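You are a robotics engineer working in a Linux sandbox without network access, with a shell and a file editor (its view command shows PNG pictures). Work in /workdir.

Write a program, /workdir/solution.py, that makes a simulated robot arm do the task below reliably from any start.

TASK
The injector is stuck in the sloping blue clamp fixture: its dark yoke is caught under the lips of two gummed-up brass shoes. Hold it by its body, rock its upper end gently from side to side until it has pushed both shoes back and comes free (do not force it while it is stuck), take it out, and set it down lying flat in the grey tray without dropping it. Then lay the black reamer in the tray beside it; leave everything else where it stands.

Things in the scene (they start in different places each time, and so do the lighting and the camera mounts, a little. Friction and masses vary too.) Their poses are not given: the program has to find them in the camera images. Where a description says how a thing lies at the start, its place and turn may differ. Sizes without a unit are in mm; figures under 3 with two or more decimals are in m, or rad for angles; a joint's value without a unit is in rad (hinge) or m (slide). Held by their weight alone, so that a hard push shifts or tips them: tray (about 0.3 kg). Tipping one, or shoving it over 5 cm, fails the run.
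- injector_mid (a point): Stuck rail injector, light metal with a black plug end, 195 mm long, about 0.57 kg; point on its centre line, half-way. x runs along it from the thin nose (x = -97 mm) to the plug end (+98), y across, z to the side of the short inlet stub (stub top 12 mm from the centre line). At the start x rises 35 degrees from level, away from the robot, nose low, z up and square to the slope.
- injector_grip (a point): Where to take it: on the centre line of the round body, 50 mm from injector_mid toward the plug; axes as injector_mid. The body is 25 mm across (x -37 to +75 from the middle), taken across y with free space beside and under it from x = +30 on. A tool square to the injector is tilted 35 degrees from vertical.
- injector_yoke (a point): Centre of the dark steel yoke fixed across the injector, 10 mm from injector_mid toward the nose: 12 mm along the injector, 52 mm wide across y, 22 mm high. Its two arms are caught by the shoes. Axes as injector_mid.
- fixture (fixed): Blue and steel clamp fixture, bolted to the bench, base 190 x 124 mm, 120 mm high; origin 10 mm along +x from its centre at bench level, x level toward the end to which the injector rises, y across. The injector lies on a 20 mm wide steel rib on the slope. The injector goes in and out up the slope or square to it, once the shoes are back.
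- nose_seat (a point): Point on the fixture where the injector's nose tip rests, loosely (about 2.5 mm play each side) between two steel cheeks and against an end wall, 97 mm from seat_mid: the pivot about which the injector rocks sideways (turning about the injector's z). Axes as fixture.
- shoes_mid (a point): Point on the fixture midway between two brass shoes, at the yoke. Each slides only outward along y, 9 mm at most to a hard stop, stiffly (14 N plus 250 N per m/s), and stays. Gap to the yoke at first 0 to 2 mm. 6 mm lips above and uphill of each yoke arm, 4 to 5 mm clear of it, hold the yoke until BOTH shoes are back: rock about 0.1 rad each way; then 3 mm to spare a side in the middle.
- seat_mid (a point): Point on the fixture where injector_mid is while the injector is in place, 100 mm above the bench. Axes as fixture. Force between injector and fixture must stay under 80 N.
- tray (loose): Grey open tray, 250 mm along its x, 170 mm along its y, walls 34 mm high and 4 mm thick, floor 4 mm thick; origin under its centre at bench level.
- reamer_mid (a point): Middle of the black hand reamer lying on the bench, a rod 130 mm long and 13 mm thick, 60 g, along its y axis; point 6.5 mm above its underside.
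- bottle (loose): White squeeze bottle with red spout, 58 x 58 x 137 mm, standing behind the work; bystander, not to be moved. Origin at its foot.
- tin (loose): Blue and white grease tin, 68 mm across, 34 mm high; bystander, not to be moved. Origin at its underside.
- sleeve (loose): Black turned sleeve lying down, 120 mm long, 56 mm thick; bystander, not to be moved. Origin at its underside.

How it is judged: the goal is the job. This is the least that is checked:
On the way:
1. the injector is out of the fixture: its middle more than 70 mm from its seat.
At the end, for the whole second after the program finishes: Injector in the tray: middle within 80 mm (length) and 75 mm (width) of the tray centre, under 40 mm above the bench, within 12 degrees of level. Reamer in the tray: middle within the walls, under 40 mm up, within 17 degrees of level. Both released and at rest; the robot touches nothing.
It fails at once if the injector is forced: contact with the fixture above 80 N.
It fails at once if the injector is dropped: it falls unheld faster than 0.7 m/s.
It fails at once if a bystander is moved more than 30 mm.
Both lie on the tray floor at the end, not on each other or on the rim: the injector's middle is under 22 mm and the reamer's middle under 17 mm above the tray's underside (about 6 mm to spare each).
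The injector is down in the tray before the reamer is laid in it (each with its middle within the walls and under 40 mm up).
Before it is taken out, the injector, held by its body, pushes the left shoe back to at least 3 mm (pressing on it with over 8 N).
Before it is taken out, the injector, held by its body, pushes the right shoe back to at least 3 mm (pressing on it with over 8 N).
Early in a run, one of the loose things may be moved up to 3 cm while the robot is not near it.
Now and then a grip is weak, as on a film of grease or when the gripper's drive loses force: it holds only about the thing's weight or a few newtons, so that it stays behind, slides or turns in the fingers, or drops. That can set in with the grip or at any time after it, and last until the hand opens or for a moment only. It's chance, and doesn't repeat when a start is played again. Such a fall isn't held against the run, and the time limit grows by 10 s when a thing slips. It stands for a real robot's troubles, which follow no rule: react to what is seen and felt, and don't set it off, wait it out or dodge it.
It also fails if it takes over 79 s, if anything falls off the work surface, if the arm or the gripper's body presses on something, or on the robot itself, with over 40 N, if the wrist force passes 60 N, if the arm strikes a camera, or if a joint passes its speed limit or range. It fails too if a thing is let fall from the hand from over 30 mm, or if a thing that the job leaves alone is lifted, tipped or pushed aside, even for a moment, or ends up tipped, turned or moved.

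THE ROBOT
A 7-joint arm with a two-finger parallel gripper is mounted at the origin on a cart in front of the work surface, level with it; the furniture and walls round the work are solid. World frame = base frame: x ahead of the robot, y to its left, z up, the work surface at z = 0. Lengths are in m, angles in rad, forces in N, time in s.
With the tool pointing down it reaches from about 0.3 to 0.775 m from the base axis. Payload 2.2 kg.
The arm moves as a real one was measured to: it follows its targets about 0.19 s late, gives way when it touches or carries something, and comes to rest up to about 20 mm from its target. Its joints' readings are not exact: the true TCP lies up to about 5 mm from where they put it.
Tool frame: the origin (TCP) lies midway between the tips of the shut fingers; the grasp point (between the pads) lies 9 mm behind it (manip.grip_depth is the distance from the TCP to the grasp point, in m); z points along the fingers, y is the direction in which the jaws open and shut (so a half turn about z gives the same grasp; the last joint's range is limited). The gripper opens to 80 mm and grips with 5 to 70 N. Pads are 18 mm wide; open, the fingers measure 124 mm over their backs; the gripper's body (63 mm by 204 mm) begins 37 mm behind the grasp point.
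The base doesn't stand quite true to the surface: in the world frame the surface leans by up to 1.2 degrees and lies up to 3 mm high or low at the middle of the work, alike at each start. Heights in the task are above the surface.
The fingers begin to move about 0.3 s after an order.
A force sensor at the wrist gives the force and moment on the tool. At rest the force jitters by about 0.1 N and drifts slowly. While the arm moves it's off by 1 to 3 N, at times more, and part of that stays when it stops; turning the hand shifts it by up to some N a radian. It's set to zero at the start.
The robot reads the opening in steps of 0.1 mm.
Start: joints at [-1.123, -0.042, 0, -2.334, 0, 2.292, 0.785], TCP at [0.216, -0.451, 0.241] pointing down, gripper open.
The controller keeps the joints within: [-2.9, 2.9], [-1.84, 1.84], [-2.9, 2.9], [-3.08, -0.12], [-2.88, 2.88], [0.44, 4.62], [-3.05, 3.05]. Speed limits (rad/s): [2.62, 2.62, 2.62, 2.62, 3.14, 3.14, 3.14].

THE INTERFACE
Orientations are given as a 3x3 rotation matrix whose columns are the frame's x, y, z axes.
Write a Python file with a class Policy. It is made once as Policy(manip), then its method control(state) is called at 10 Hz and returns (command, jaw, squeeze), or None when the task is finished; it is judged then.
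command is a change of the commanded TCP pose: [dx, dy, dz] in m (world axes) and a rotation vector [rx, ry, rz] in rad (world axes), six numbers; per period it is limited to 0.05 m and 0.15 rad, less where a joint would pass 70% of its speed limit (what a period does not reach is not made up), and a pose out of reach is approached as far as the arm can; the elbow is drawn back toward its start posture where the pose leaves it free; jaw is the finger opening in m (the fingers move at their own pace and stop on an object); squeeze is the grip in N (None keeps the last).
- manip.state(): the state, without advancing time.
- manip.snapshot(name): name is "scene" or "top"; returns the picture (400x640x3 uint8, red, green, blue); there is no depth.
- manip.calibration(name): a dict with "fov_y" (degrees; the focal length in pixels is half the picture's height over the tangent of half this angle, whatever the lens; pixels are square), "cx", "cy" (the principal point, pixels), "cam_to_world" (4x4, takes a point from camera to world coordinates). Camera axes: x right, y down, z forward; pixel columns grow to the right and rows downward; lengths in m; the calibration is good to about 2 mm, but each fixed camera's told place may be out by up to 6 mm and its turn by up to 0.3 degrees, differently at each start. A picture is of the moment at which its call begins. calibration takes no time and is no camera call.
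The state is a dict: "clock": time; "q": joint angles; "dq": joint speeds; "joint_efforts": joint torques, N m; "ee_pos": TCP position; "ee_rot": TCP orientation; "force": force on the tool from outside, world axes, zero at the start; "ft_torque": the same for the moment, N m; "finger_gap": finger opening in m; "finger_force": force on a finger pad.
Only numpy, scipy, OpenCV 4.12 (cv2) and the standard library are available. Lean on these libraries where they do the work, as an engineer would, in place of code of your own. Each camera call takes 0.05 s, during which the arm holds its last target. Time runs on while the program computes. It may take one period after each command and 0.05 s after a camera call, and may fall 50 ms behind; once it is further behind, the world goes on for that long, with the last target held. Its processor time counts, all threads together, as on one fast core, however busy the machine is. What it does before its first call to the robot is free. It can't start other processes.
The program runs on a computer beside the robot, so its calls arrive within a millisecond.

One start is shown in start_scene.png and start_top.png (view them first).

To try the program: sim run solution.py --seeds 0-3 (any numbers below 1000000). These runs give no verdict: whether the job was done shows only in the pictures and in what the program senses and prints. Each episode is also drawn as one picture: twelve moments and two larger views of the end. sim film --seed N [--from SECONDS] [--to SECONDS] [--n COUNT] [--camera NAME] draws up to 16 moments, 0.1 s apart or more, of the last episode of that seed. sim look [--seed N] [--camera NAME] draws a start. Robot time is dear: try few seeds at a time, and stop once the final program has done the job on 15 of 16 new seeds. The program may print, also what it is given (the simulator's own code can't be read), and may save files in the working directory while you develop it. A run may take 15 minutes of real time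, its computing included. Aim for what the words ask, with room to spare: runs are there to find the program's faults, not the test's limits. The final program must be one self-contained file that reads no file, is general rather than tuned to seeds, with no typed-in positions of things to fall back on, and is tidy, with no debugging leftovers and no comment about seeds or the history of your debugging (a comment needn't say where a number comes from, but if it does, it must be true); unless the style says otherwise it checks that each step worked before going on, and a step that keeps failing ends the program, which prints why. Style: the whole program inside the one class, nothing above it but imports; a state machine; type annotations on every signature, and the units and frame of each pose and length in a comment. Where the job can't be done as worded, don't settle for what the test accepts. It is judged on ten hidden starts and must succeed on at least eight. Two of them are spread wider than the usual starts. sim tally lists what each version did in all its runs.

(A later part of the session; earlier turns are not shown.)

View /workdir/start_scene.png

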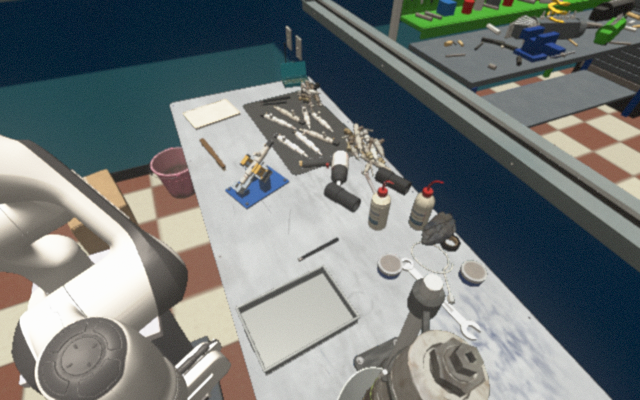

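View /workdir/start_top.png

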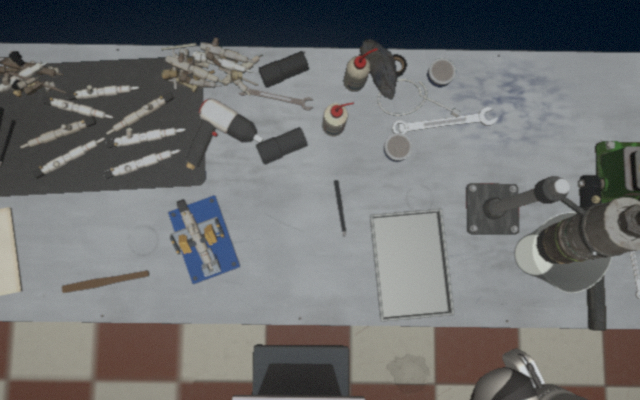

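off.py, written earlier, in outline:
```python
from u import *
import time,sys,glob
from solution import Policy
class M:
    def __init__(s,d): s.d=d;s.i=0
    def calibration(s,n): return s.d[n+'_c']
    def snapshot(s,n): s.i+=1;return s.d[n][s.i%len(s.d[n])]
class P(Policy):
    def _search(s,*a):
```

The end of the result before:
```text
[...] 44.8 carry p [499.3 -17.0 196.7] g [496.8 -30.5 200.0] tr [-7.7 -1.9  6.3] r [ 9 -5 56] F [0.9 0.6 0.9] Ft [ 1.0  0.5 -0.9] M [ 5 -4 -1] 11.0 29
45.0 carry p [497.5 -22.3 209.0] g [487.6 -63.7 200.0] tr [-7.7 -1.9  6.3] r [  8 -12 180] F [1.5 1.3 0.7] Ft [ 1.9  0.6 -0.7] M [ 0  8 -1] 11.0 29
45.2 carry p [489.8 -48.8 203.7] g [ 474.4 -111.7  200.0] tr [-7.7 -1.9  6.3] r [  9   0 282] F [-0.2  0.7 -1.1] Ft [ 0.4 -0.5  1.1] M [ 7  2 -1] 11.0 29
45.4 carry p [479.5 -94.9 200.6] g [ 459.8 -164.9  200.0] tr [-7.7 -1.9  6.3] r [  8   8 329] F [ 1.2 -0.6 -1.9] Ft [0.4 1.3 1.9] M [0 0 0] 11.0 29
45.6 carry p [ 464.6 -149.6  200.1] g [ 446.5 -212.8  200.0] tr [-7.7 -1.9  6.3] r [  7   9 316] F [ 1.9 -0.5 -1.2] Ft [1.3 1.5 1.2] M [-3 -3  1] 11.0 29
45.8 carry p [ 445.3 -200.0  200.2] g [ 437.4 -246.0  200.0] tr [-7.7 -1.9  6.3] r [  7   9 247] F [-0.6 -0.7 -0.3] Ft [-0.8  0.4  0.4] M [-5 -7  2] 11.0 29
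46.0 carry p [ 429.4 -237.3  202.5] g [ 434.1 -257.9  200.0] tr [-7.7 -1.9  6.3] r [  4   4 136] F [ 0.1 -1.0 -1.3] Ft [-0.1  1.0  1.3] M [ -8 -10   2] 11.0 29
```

```bash
cd /workdir && awk 'length>100{print FNR": "length}' solution.py; python3 -m pyflakes solution.py 2>&1 | head; sim run solution.py --seeds 100-103
```

```text
seed 100: ran (54.43 s, 0.72 s of it while the program computed)
  peaks (forces smoothed over 0.04 s; joint_speed as a share of its limit): {'wrist_N': 23.3, 'joint_speed': 0.44}
  printed:
    The injector and the reamer lie in the tray.
seed 101: ran (53.18 s, 0.78 s of it while the program computed)
  peaks (forces smoothed over 0.04 s; joint_speed as a share of its limit): {'wrist_N': 22.94, 'joint_speed': 0.45}
  printed:
    The injector and the reamer lie in the tray.
seed 102: ran (50.34 s, 0.84 s of it while the program computed)
  peaks (forces smoothed over 0.04 s; joint_speed as a share of its limit): {'wrist_N': 21.72, 'joint_speed': 0.42}
  printed:
    The injector and the reamer lie in the tray.
seed 103: ran (51.79 s, 0.89 s of it while the program computed)
  peaks (forces smoothed over 0.04 s; joint_speed as a share of its limit): {'wrist_N': 22.1, 'joint_speed': 0.45}
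  printed:
    The injector and the reamer lie in the tray.
seed 100 drawn, picture: /workdir/pics/film_77_100.png
seed 101 drawn, picture: /workdir/pics/film_77_101.png
seed 102 drawn, picture: /workdir/pics/film_77_102.png
seed 103 drawn, picture: /workdir/pics/film_77_103.png
4 run
```

View /workdir/pics/film_77_100.png

```bash
cd /workdir && python3 -c "
import cv2;print(cv2.imread('pics/film_77_100.png').shape)"; sim run solution.py --seeds 104-107
```

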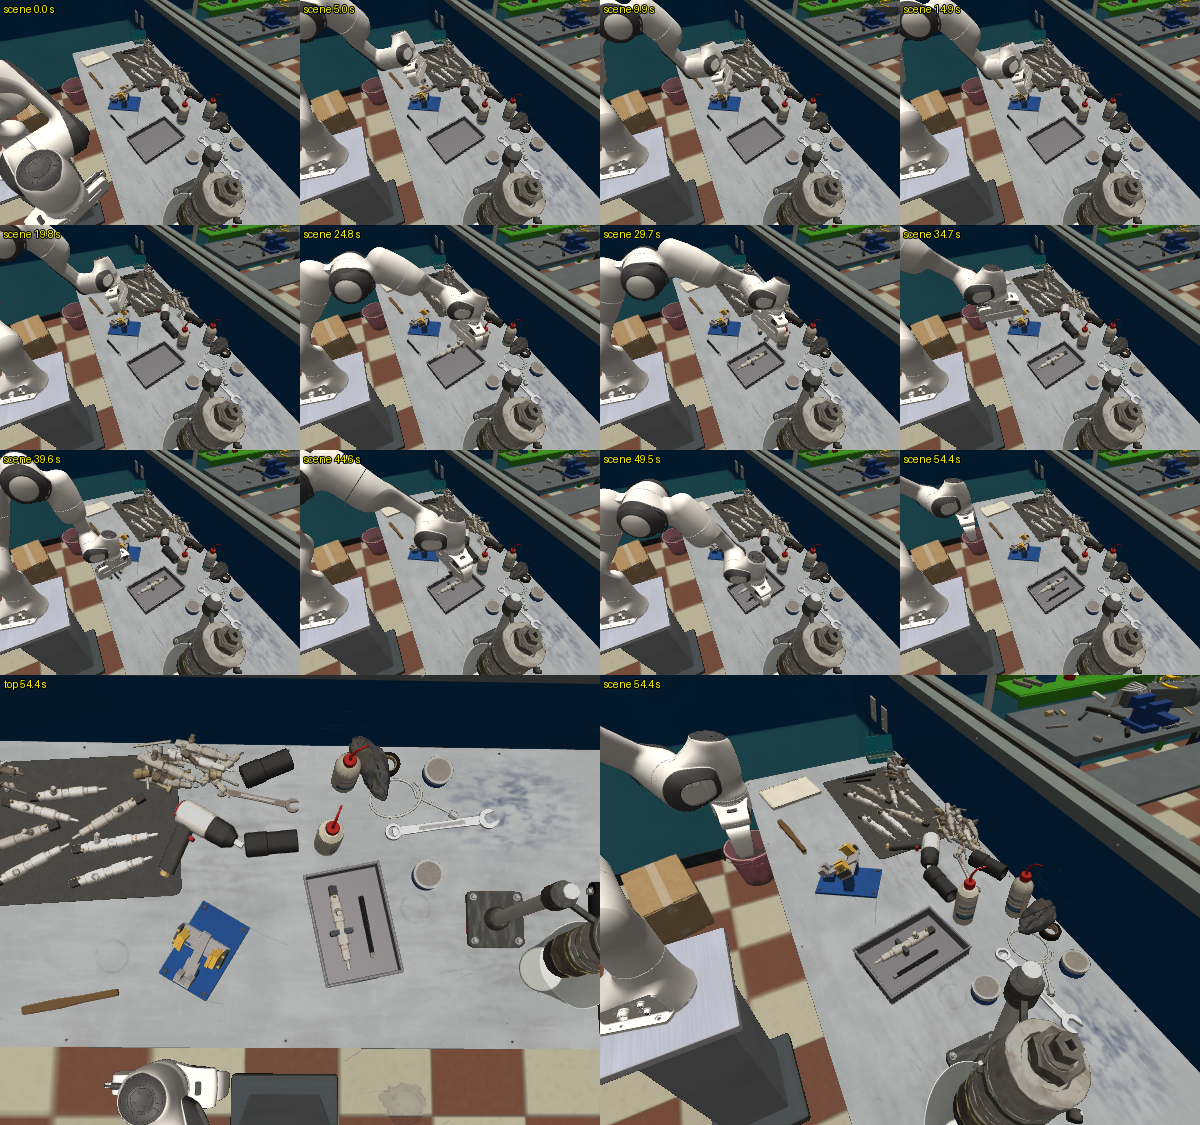

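```text
(1125, 1200, 3)
seed 104: ran (53.11 s, 1.11 s of it while the program computed)
  peaks (forces smoothed over 0.04 s; joint_speed as a share of its limit): {'wrist_N': 23.72, 'joint_speed': 0.47}
  printed:
    The injector and the reamer lie in the tray.
seed 105: ran (52.09 s, 0.99 s of it while the program computed)
  peaks (forces smoothed over 0.04 s; joint_speed as a share of its limit): {'wrist_N': 22.53, 'joint_speed': 0.56}
  printed:
    The injector and the reamer lie in the tray.
seed 106: ran (54.18 s, 0.88 s of it while the program computed)
  peaks (forces smoothed over 0.04 s; joint_speed as a share of its limit): {'wrist_N': 21.89, 'joint_speed': 0.47}
  printed:
    The injector and the reamer lie in the tray.
seed 107: ran (57.11 s, 0.91 s of it while the program computed)
  peaks (forces smoothed over 0.04 s; joint_speed as a share of its limit): {'wrist_N': 22.82, 'joint_speed': 0.55}
  printed:
    The injector and the reamer lie in the tray.
seed 104 drawn, picture: /workdir/pics/film_81_104.png
seed 105 drawn, picture: /workdir/pics/film_81_105.png
seed 106 drawn, picture: /workdir/pics/film_81_106.png
seed 107 drawn, picture: /workdir/pics/film_81_107.png
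4 run
```

```bash
cd /workdir && sim run solution.py --seeds 108-111
```

```text
seed 108: ran (49.68 s, 0.88 s of it while the program computed)
  peaks (forces smoothed over 0.04 s; joint_speed as a share of its limit): {'wrist_N': 22.02, 'joint_speed': 0.43}
  printed:
    The injector and the reamer lie in the tray.
seed 109: ran (52.03 s, 0.83 s of it while the program computed)
  peaks (forces smoothed over 0.04 s; joint_speed as a share of its limit): {'wrist_N': 22.37, 'joint_speed': 0.44}
  printed:
    The injector and the reamer lie in the tray.
seed 110: ran (52.3 s, 0.9 s of it while the program computed)
  peaks (forces smoothed over 0.04 s; joint_speed as a share of its limit): {'wrist_N': 22.59, 'joint_speed': 0.52}
  printed:
    The injector and the reamer lie in the tray.
seed 111: ran (64.14 s, 1.34 s of it while the program computed)
  peaks (forces smoothed over 0.04 s; joint_speed as a share of its limit): {'wrist_N': 22.66, 'joint_speed': 0.52}
  printed:
    40.7 s, pick: the reamer slipped out of the fingers
    The injector and the reamer lie in the tray.
seed 108 drawn, picture: /workdir/pics/film_85_108.png
seed 109 drawn, picture: /workdir/pics/film_85_109.png
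seed 110 drawn, picture: /workdir/pics/film_85_110.png
seed 111 drawn, picture: /workdir/pics/film_85_111.png
4 run
```

```bash
cd /workdir && sim film --seed 111 --from 37 --to 44 --n 12 --camera scene; sim run solution.py --seeds 112-115; sim tally | tail -3
```

```text
picture: /workdir/pics/part_8_111.png
seed 112: ran (64.8 s, 1.2 s of it while the program computed)
  peaks (forces smoothed over 0.04 s; joint_speed as a share of its limit): {'wrist_N': 23.8, 'joint_speed': 0.46}
  printed:
    40.2 s, pick: the reamer slipped out of the fingers
    The injector and the reamer lie in the tray.
seed 113: ran (53.22 s, 1.02 s of it while the program computed)
  peaks (forces smoothed over 0.04 s; joint_speed as a share of its limit): {'wrist_N': 22.68, 'joint_speed': 0.43}
  printed:
    The injector and the reamer lie in the tray.
seed 114: ran (51.1 s, 1.0 s of it while the program computed)
  peaks (forces smoothed over 0.04 s; joint_speed as a share of its limit): {'wrist_N': 22.72, 'joint_speed': 0.44}
  printed:
    The injector and the reamer lie in the tray.
seed 115: ran (50.1 s, 0.9 s of it while the program computed)
  peaks (forces smoothed over 0.04 s; joint_speed as a share of its limit): {'wrist_N': 22.18, 'joint_speed': 0.44}
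  printed:
    The injector and the reamer lie in the tray.
seed 112 drawn, picture: /workdir/pics/film_89_112.png
seed 113 drawn, picture: /workdir/pics/film_89_113.png
seed 114 drawn, picture: /workdir/pics/film_89_114.png
seed 115 drawn, picture: /workdir/pics/film_89_115.png
4 run
version 23, dev.py: 1 runs, on seeds 17; peak wrist force 22 N, highest fall 0 mm, largest shift of a thing to be left alone 0 mm
version 24, dev.py: 1 runs, on seeds 17; peak wrist force 22 N, highest fall 0 mm, largest shift of a thing to be left alone 0 mm
version 25, solution.py as it stands: 16 runs, on seeds 100-115; peak wrist force 24 N, highest fall 0 mm, largest shift of a thing to be left alone 34 mm
```

```bash
cd /workdir && sim tally --help 2>&1 | head -20; python3 - <<'E'
import cv2,glob,numpy as np
for j,rg in enumerate((range(100,108),range(108,116))):
    rows=[]
    for s in rg:
        im=cv2.imread(sorted(glob.glob(f'pics/film_*_{s}.png'))[-1])
        a=im[0:225,0:300];b=im[450:675,900:1200]
        d=cv2.absdiff(a,b)*3
        t=np.hstack([x[50:190,90:260] for x in(a,b,d)]);t=cv2.resize(t,None,fx=1.9,fy=1.9,interpolation=cv2.INTER_CUBIC);cv2.putText(t,str(s),(5,20),0,.7,(0,255,255),2);rows.append(t)
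    cv2.imwrite(f'pics/d{j}.png',np.vstack([np.hstack(rows[i:i+2]) for i in range(0,8,2)]))
E
```

View /workdir/pics/d0.png

View /workdir/pics/d1.png

View /workdir/pics/part_8_111.png

```text
usage: sim tally [-h] [program]

positional arguments:
  program

options:
  -h, --help  show this help message and exit
```

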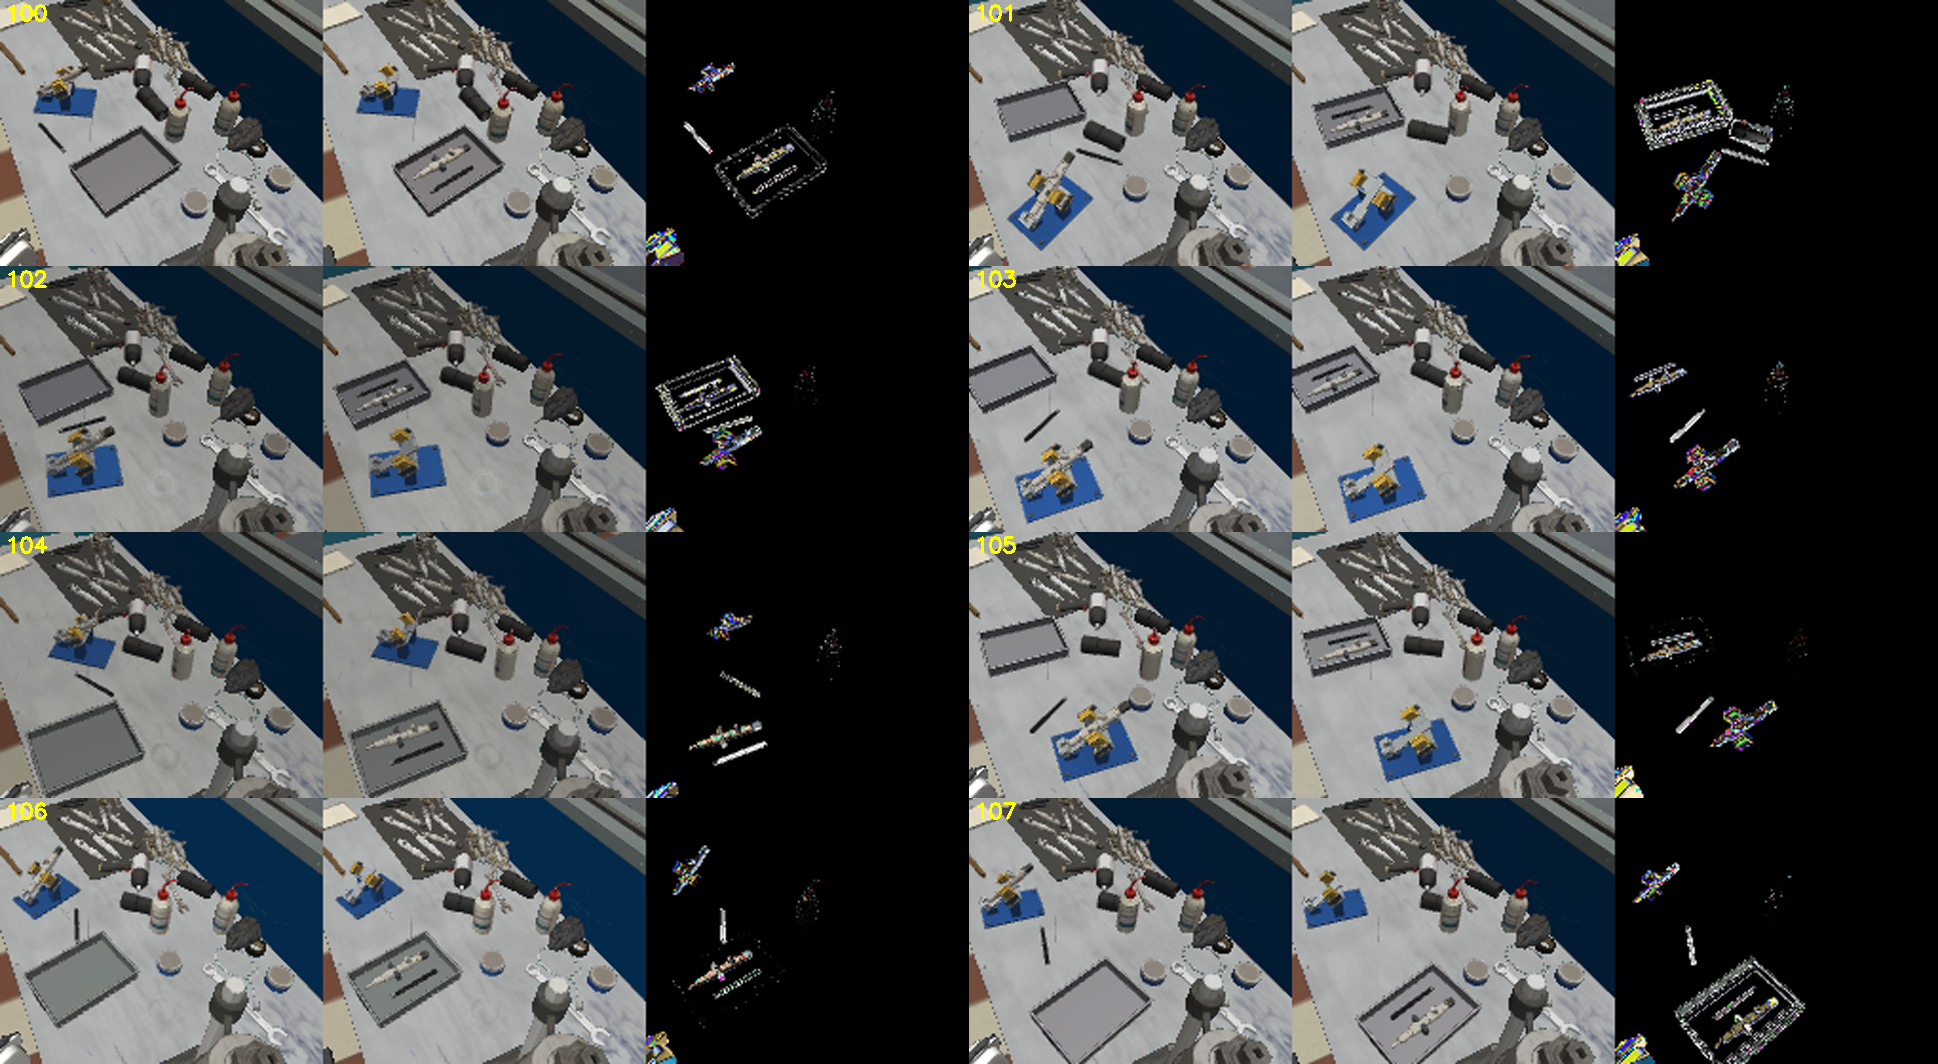

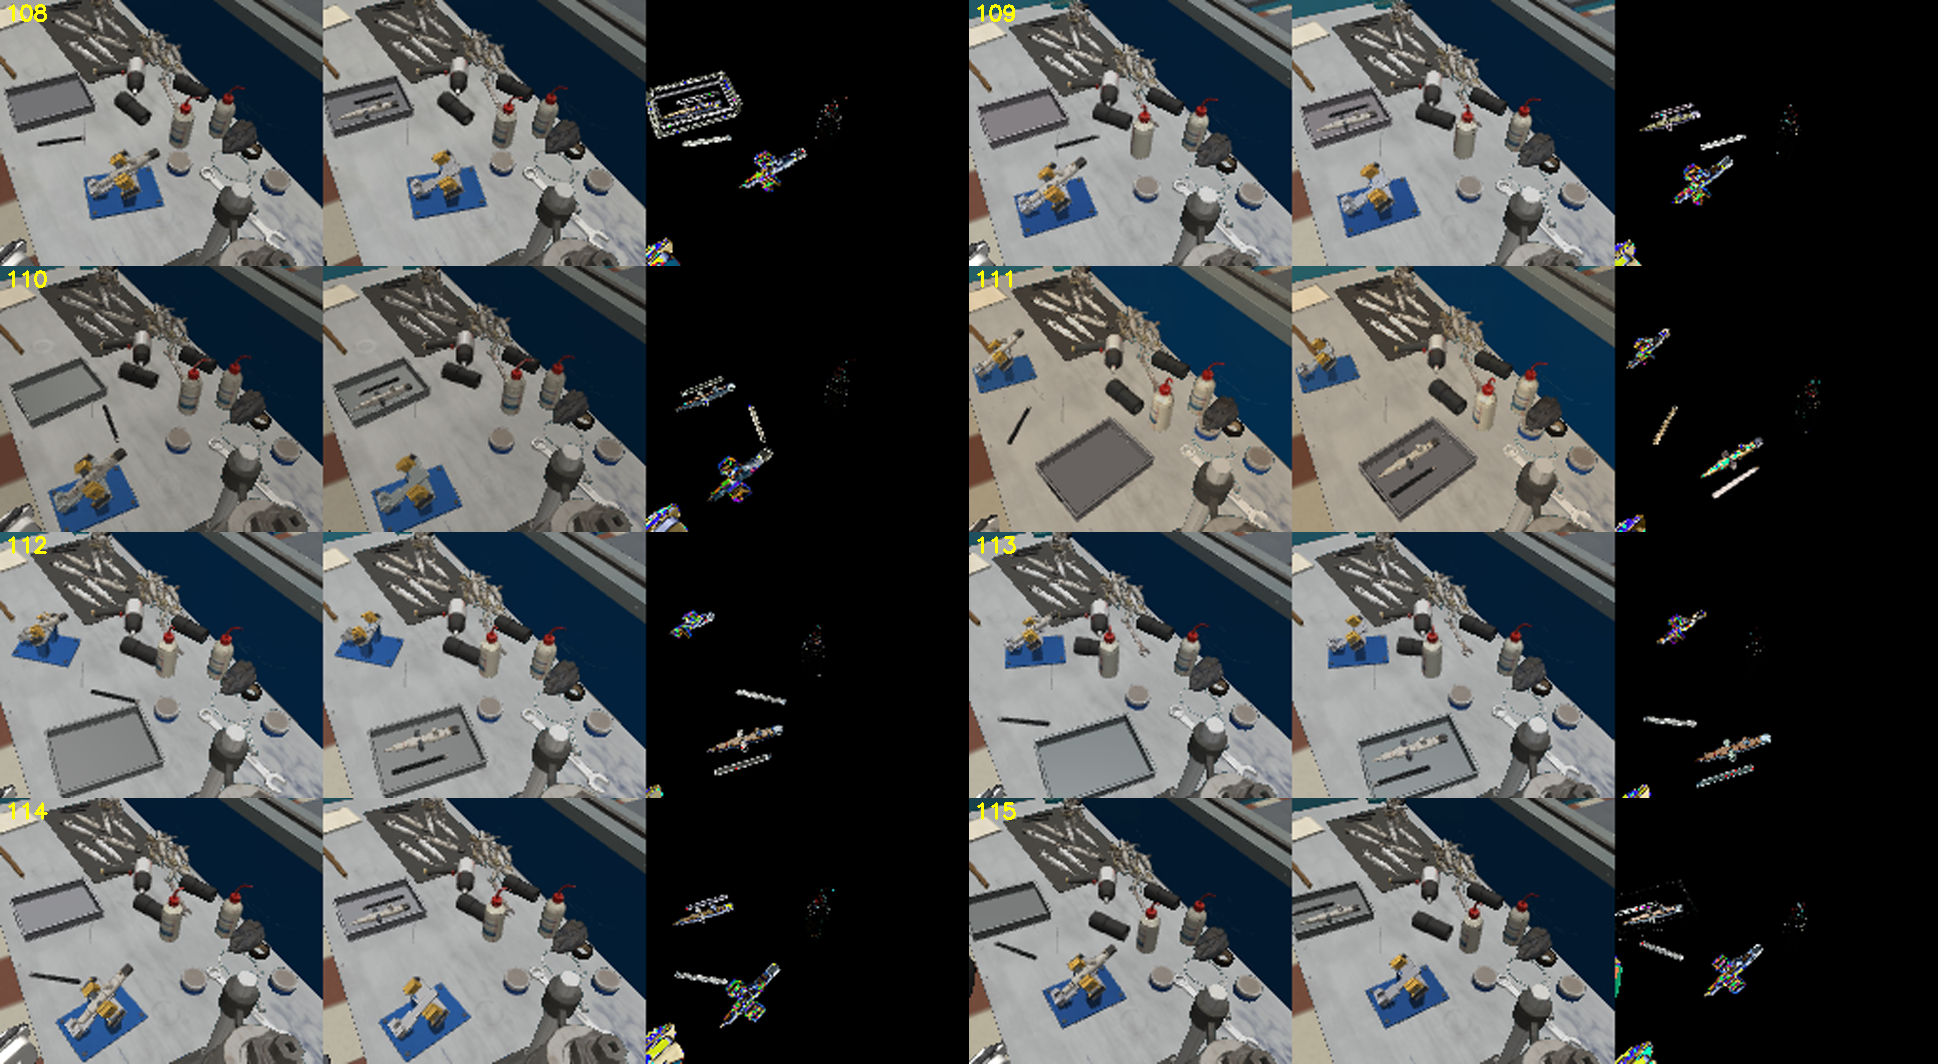

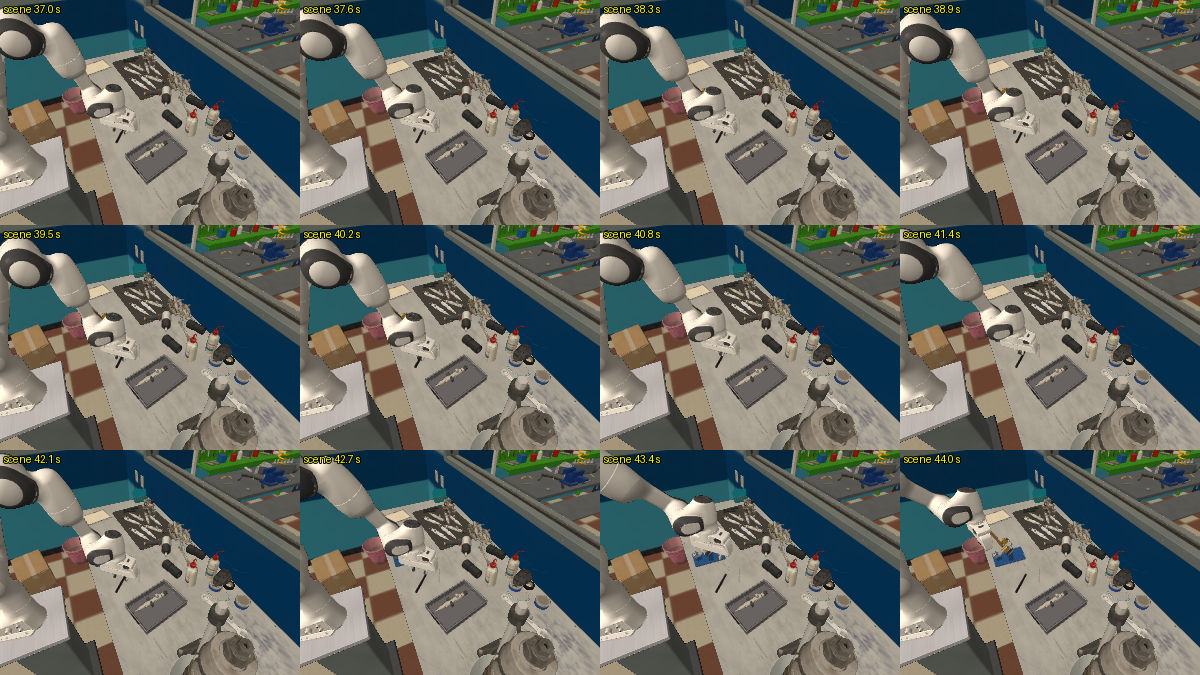

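```bash
cd /workdir && sim film --seed 101 --from 34 --to 44 --n 16 --camera top
```

View /workdir/pics/film_77_101.png

```text
picture: /workdir/pics/part_9_101.png
```

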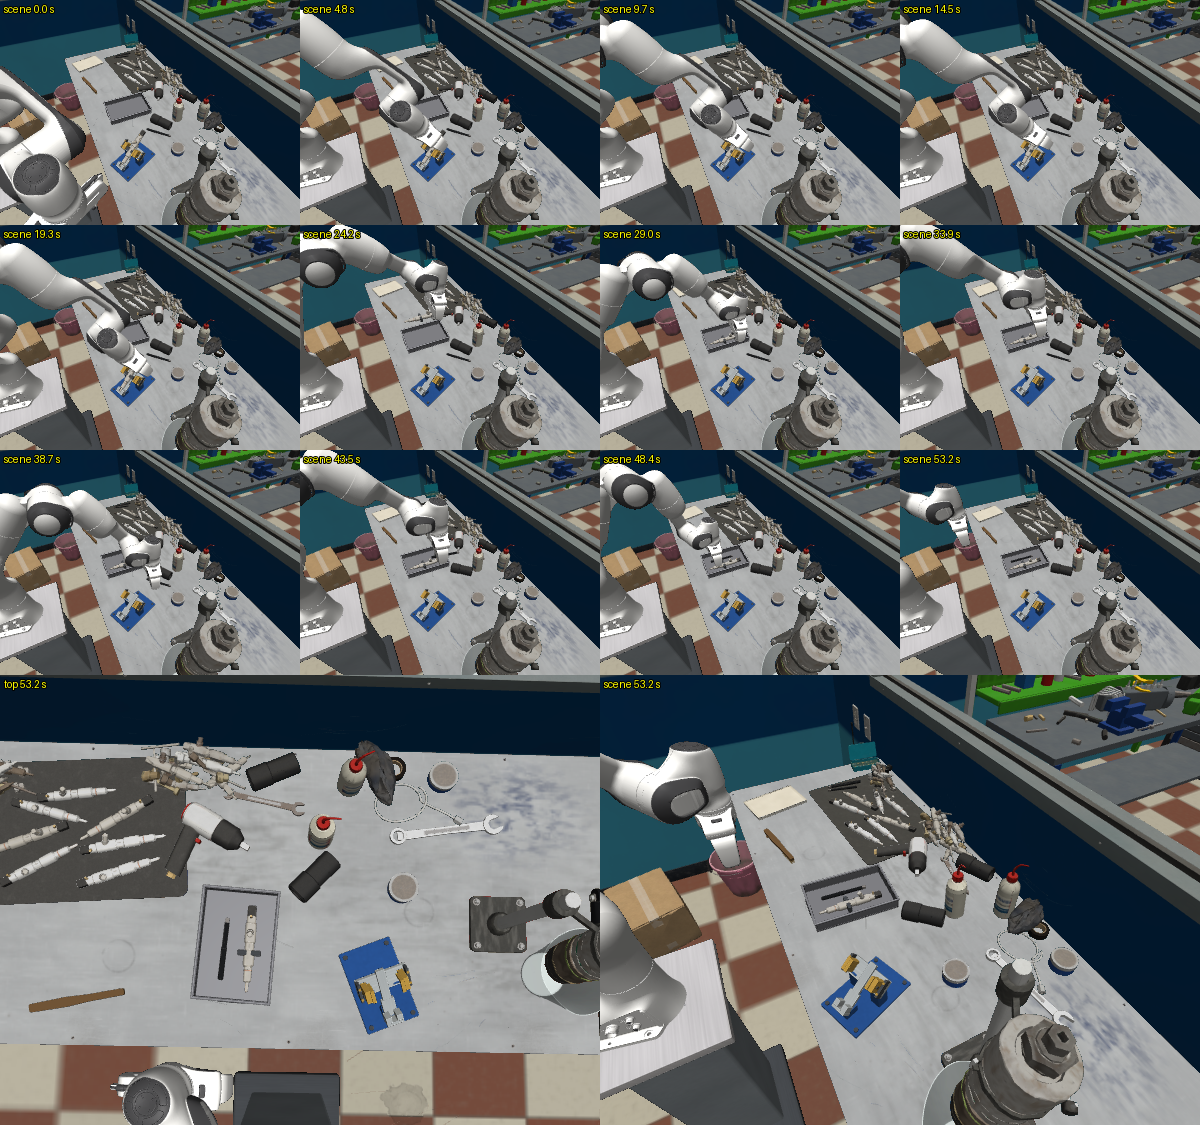

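View /workdir/pics/part_9_101.png

```bash
cd /workdir && sim film --seed 101 --from 37 --to 42 --n 12 --camera scene; sim look --seed 101 --camera top
```

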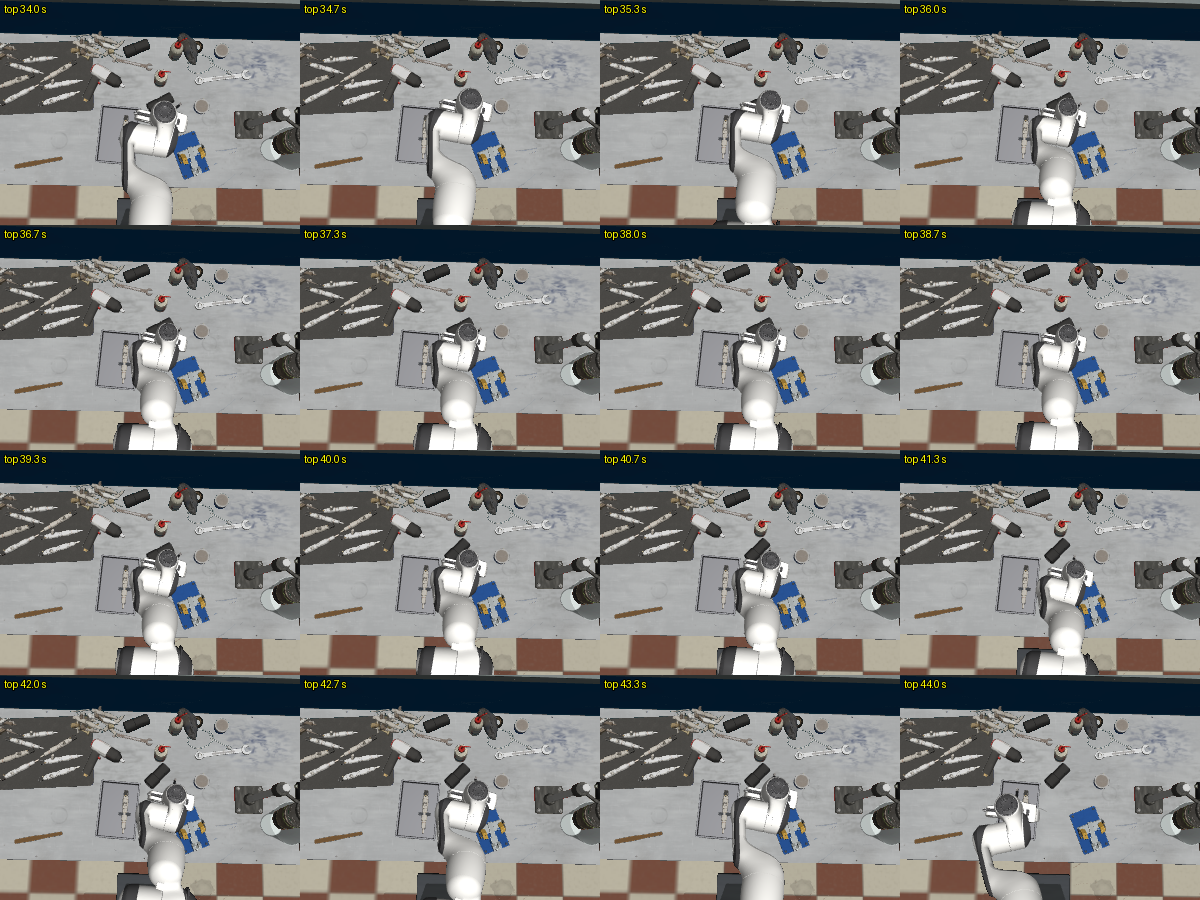

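```text
picture: /workdir/pics/part_10_101.png
picture: /workdir/pics/look_37.png
```

```bash
cd /workdir && cat u.py | head -20; cat > off6.py <<'E'
from off import *
d=load(0);im=cv2.imread('pics/look_37.png')[...,::-1];print(im.shape)
d['top']=[np.ascontiguousarray(cv2.resize(im,(640,400),interpolation=cv2.INTER_AREA) if im.shape[0]!=400 else im)]
p=P(M(d));p.sc=[];list(p._locate());p.reamer=p._find_reamer();p.injector=np.r_[p.tray,0,0]
tall,low=p._clearance_maps(p.injector);rod=p._box(.13,.013)
pose,p.overhang,op=p._plan_rod_grip();sh=p.overhang;print(p.reamer,pose,sh,op,np.degrees(pose[2]-p.reamer[2]),p._plan_rod_slide(pose),p._room(tall,p._box(*p.PALM),pose),p._room(low,rod-[sh,0,0],pose),p._room(low,p._fingers(op),pose))
im=cv2.resize(p.view.astype(np.uint8),None,fx=4,fy=4,interpolation=cv2.INTER_CUBIC)
for pts,c in((p._outline(*p.PALM,.045),(255,0,0)),(p._outline(.13,.013,.006)-[sh,0,0],(0,255,0))):
    for u in p._project(p._place(pts,pose),'top'): cv2.circle(im,tuple(((u+.5)*4).astype(int)),1,c,-1)
for u in p._project(p._grid(.03)[tall<0],'top'): cv2.circle(im,tuple(((u+.5)*4).astype(int)),1,(255,255,0),-1)
cv2.imwrite('pics/t.png',im[400:1360,800:1900,::-1])
E
OMP_NUM_THREADS=1 python3 off6.py
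```

View /workdir/pics/t.png

View /workdir/pics/part_10_101.png

```text
import pickle,cv2,numpy as np
def load(k):
    d=pickle.load(open(f'data/{k}.pk','rb'))
    for n in('top','scene'): d[n+'_m']=np.mean(d[n],0).astype(np.float32)
    return d
def proj(c,P):
    T=c['cam_to_world'];f=200/np.tan(np.radians(c['fov_y'])/2)
    p=(np.asarray(P)-T[:3,3])@T[:3,:3]
    return np.stack([c['cx']+f*p[...,0]/p[...,2],c['cy']+f*p[...,1]/p[...,2]],-1)
def crop(im,x,y,w=60,s=8):
    return cv2.resize(cv2.getRectSubPix(im,(2*w,2*w),(x,y)),None,fx=s,fy=s,interpolation=cv2.INTER_CUBIC)
def ortho(im,c,z,res=0.002,x0=0.25,x1=0.95,y0=-0.6,y1=0.6):
    X,Y=np.meshgrid(np.arange(x1,x0,-res),np.arange(y1,y0,-res),indexing='ij')
    uv=proj(c,np.stack([X,Y,np.full_like(X,z)],-1)).astype(np.float32)
    return cv2.remap(im,uv[...,0],uv[...,1],cv2.INTER_LINEAR)
(400, 640, 3)
[ 0.65 -0.08 -0.85] [ 0.62 -0.05 -0.22] -0.04 0.07314664921159375 36.0 [-0.04 -0.03  0.  ] -0.011968003831316252 -0.023912821099215952 0.012872411964592063
```

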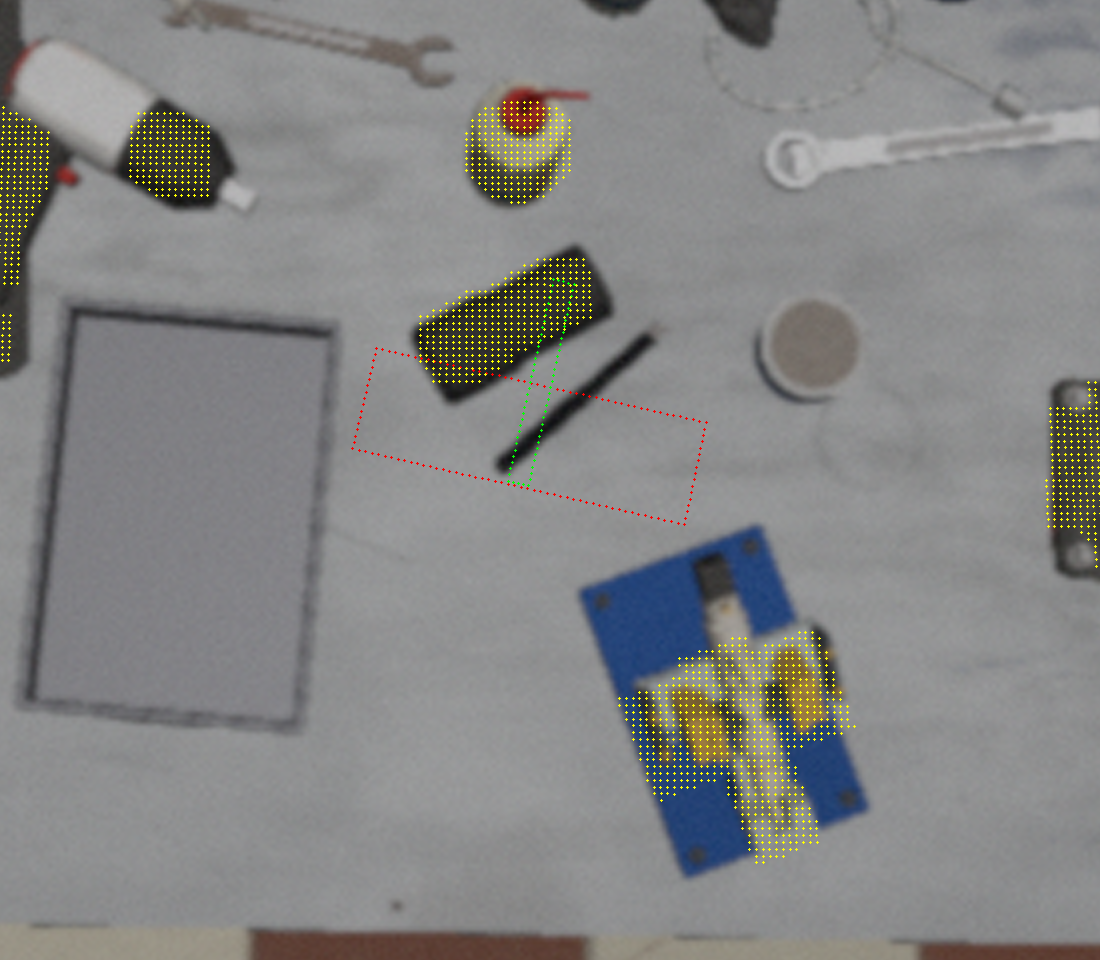

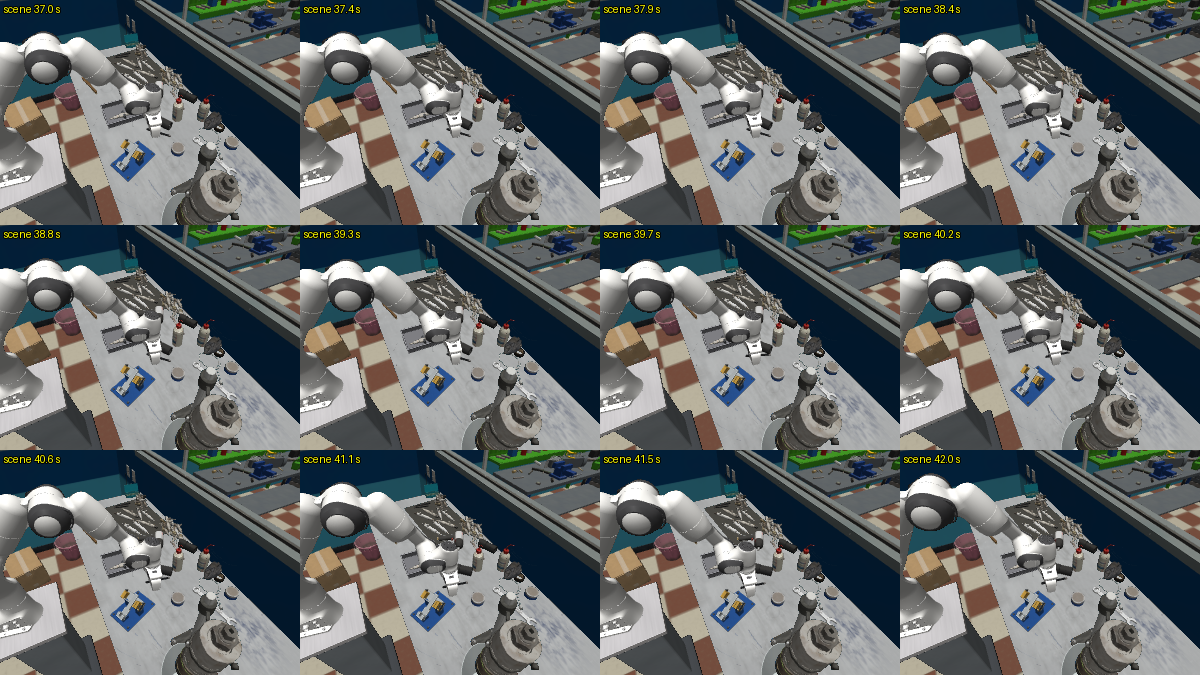

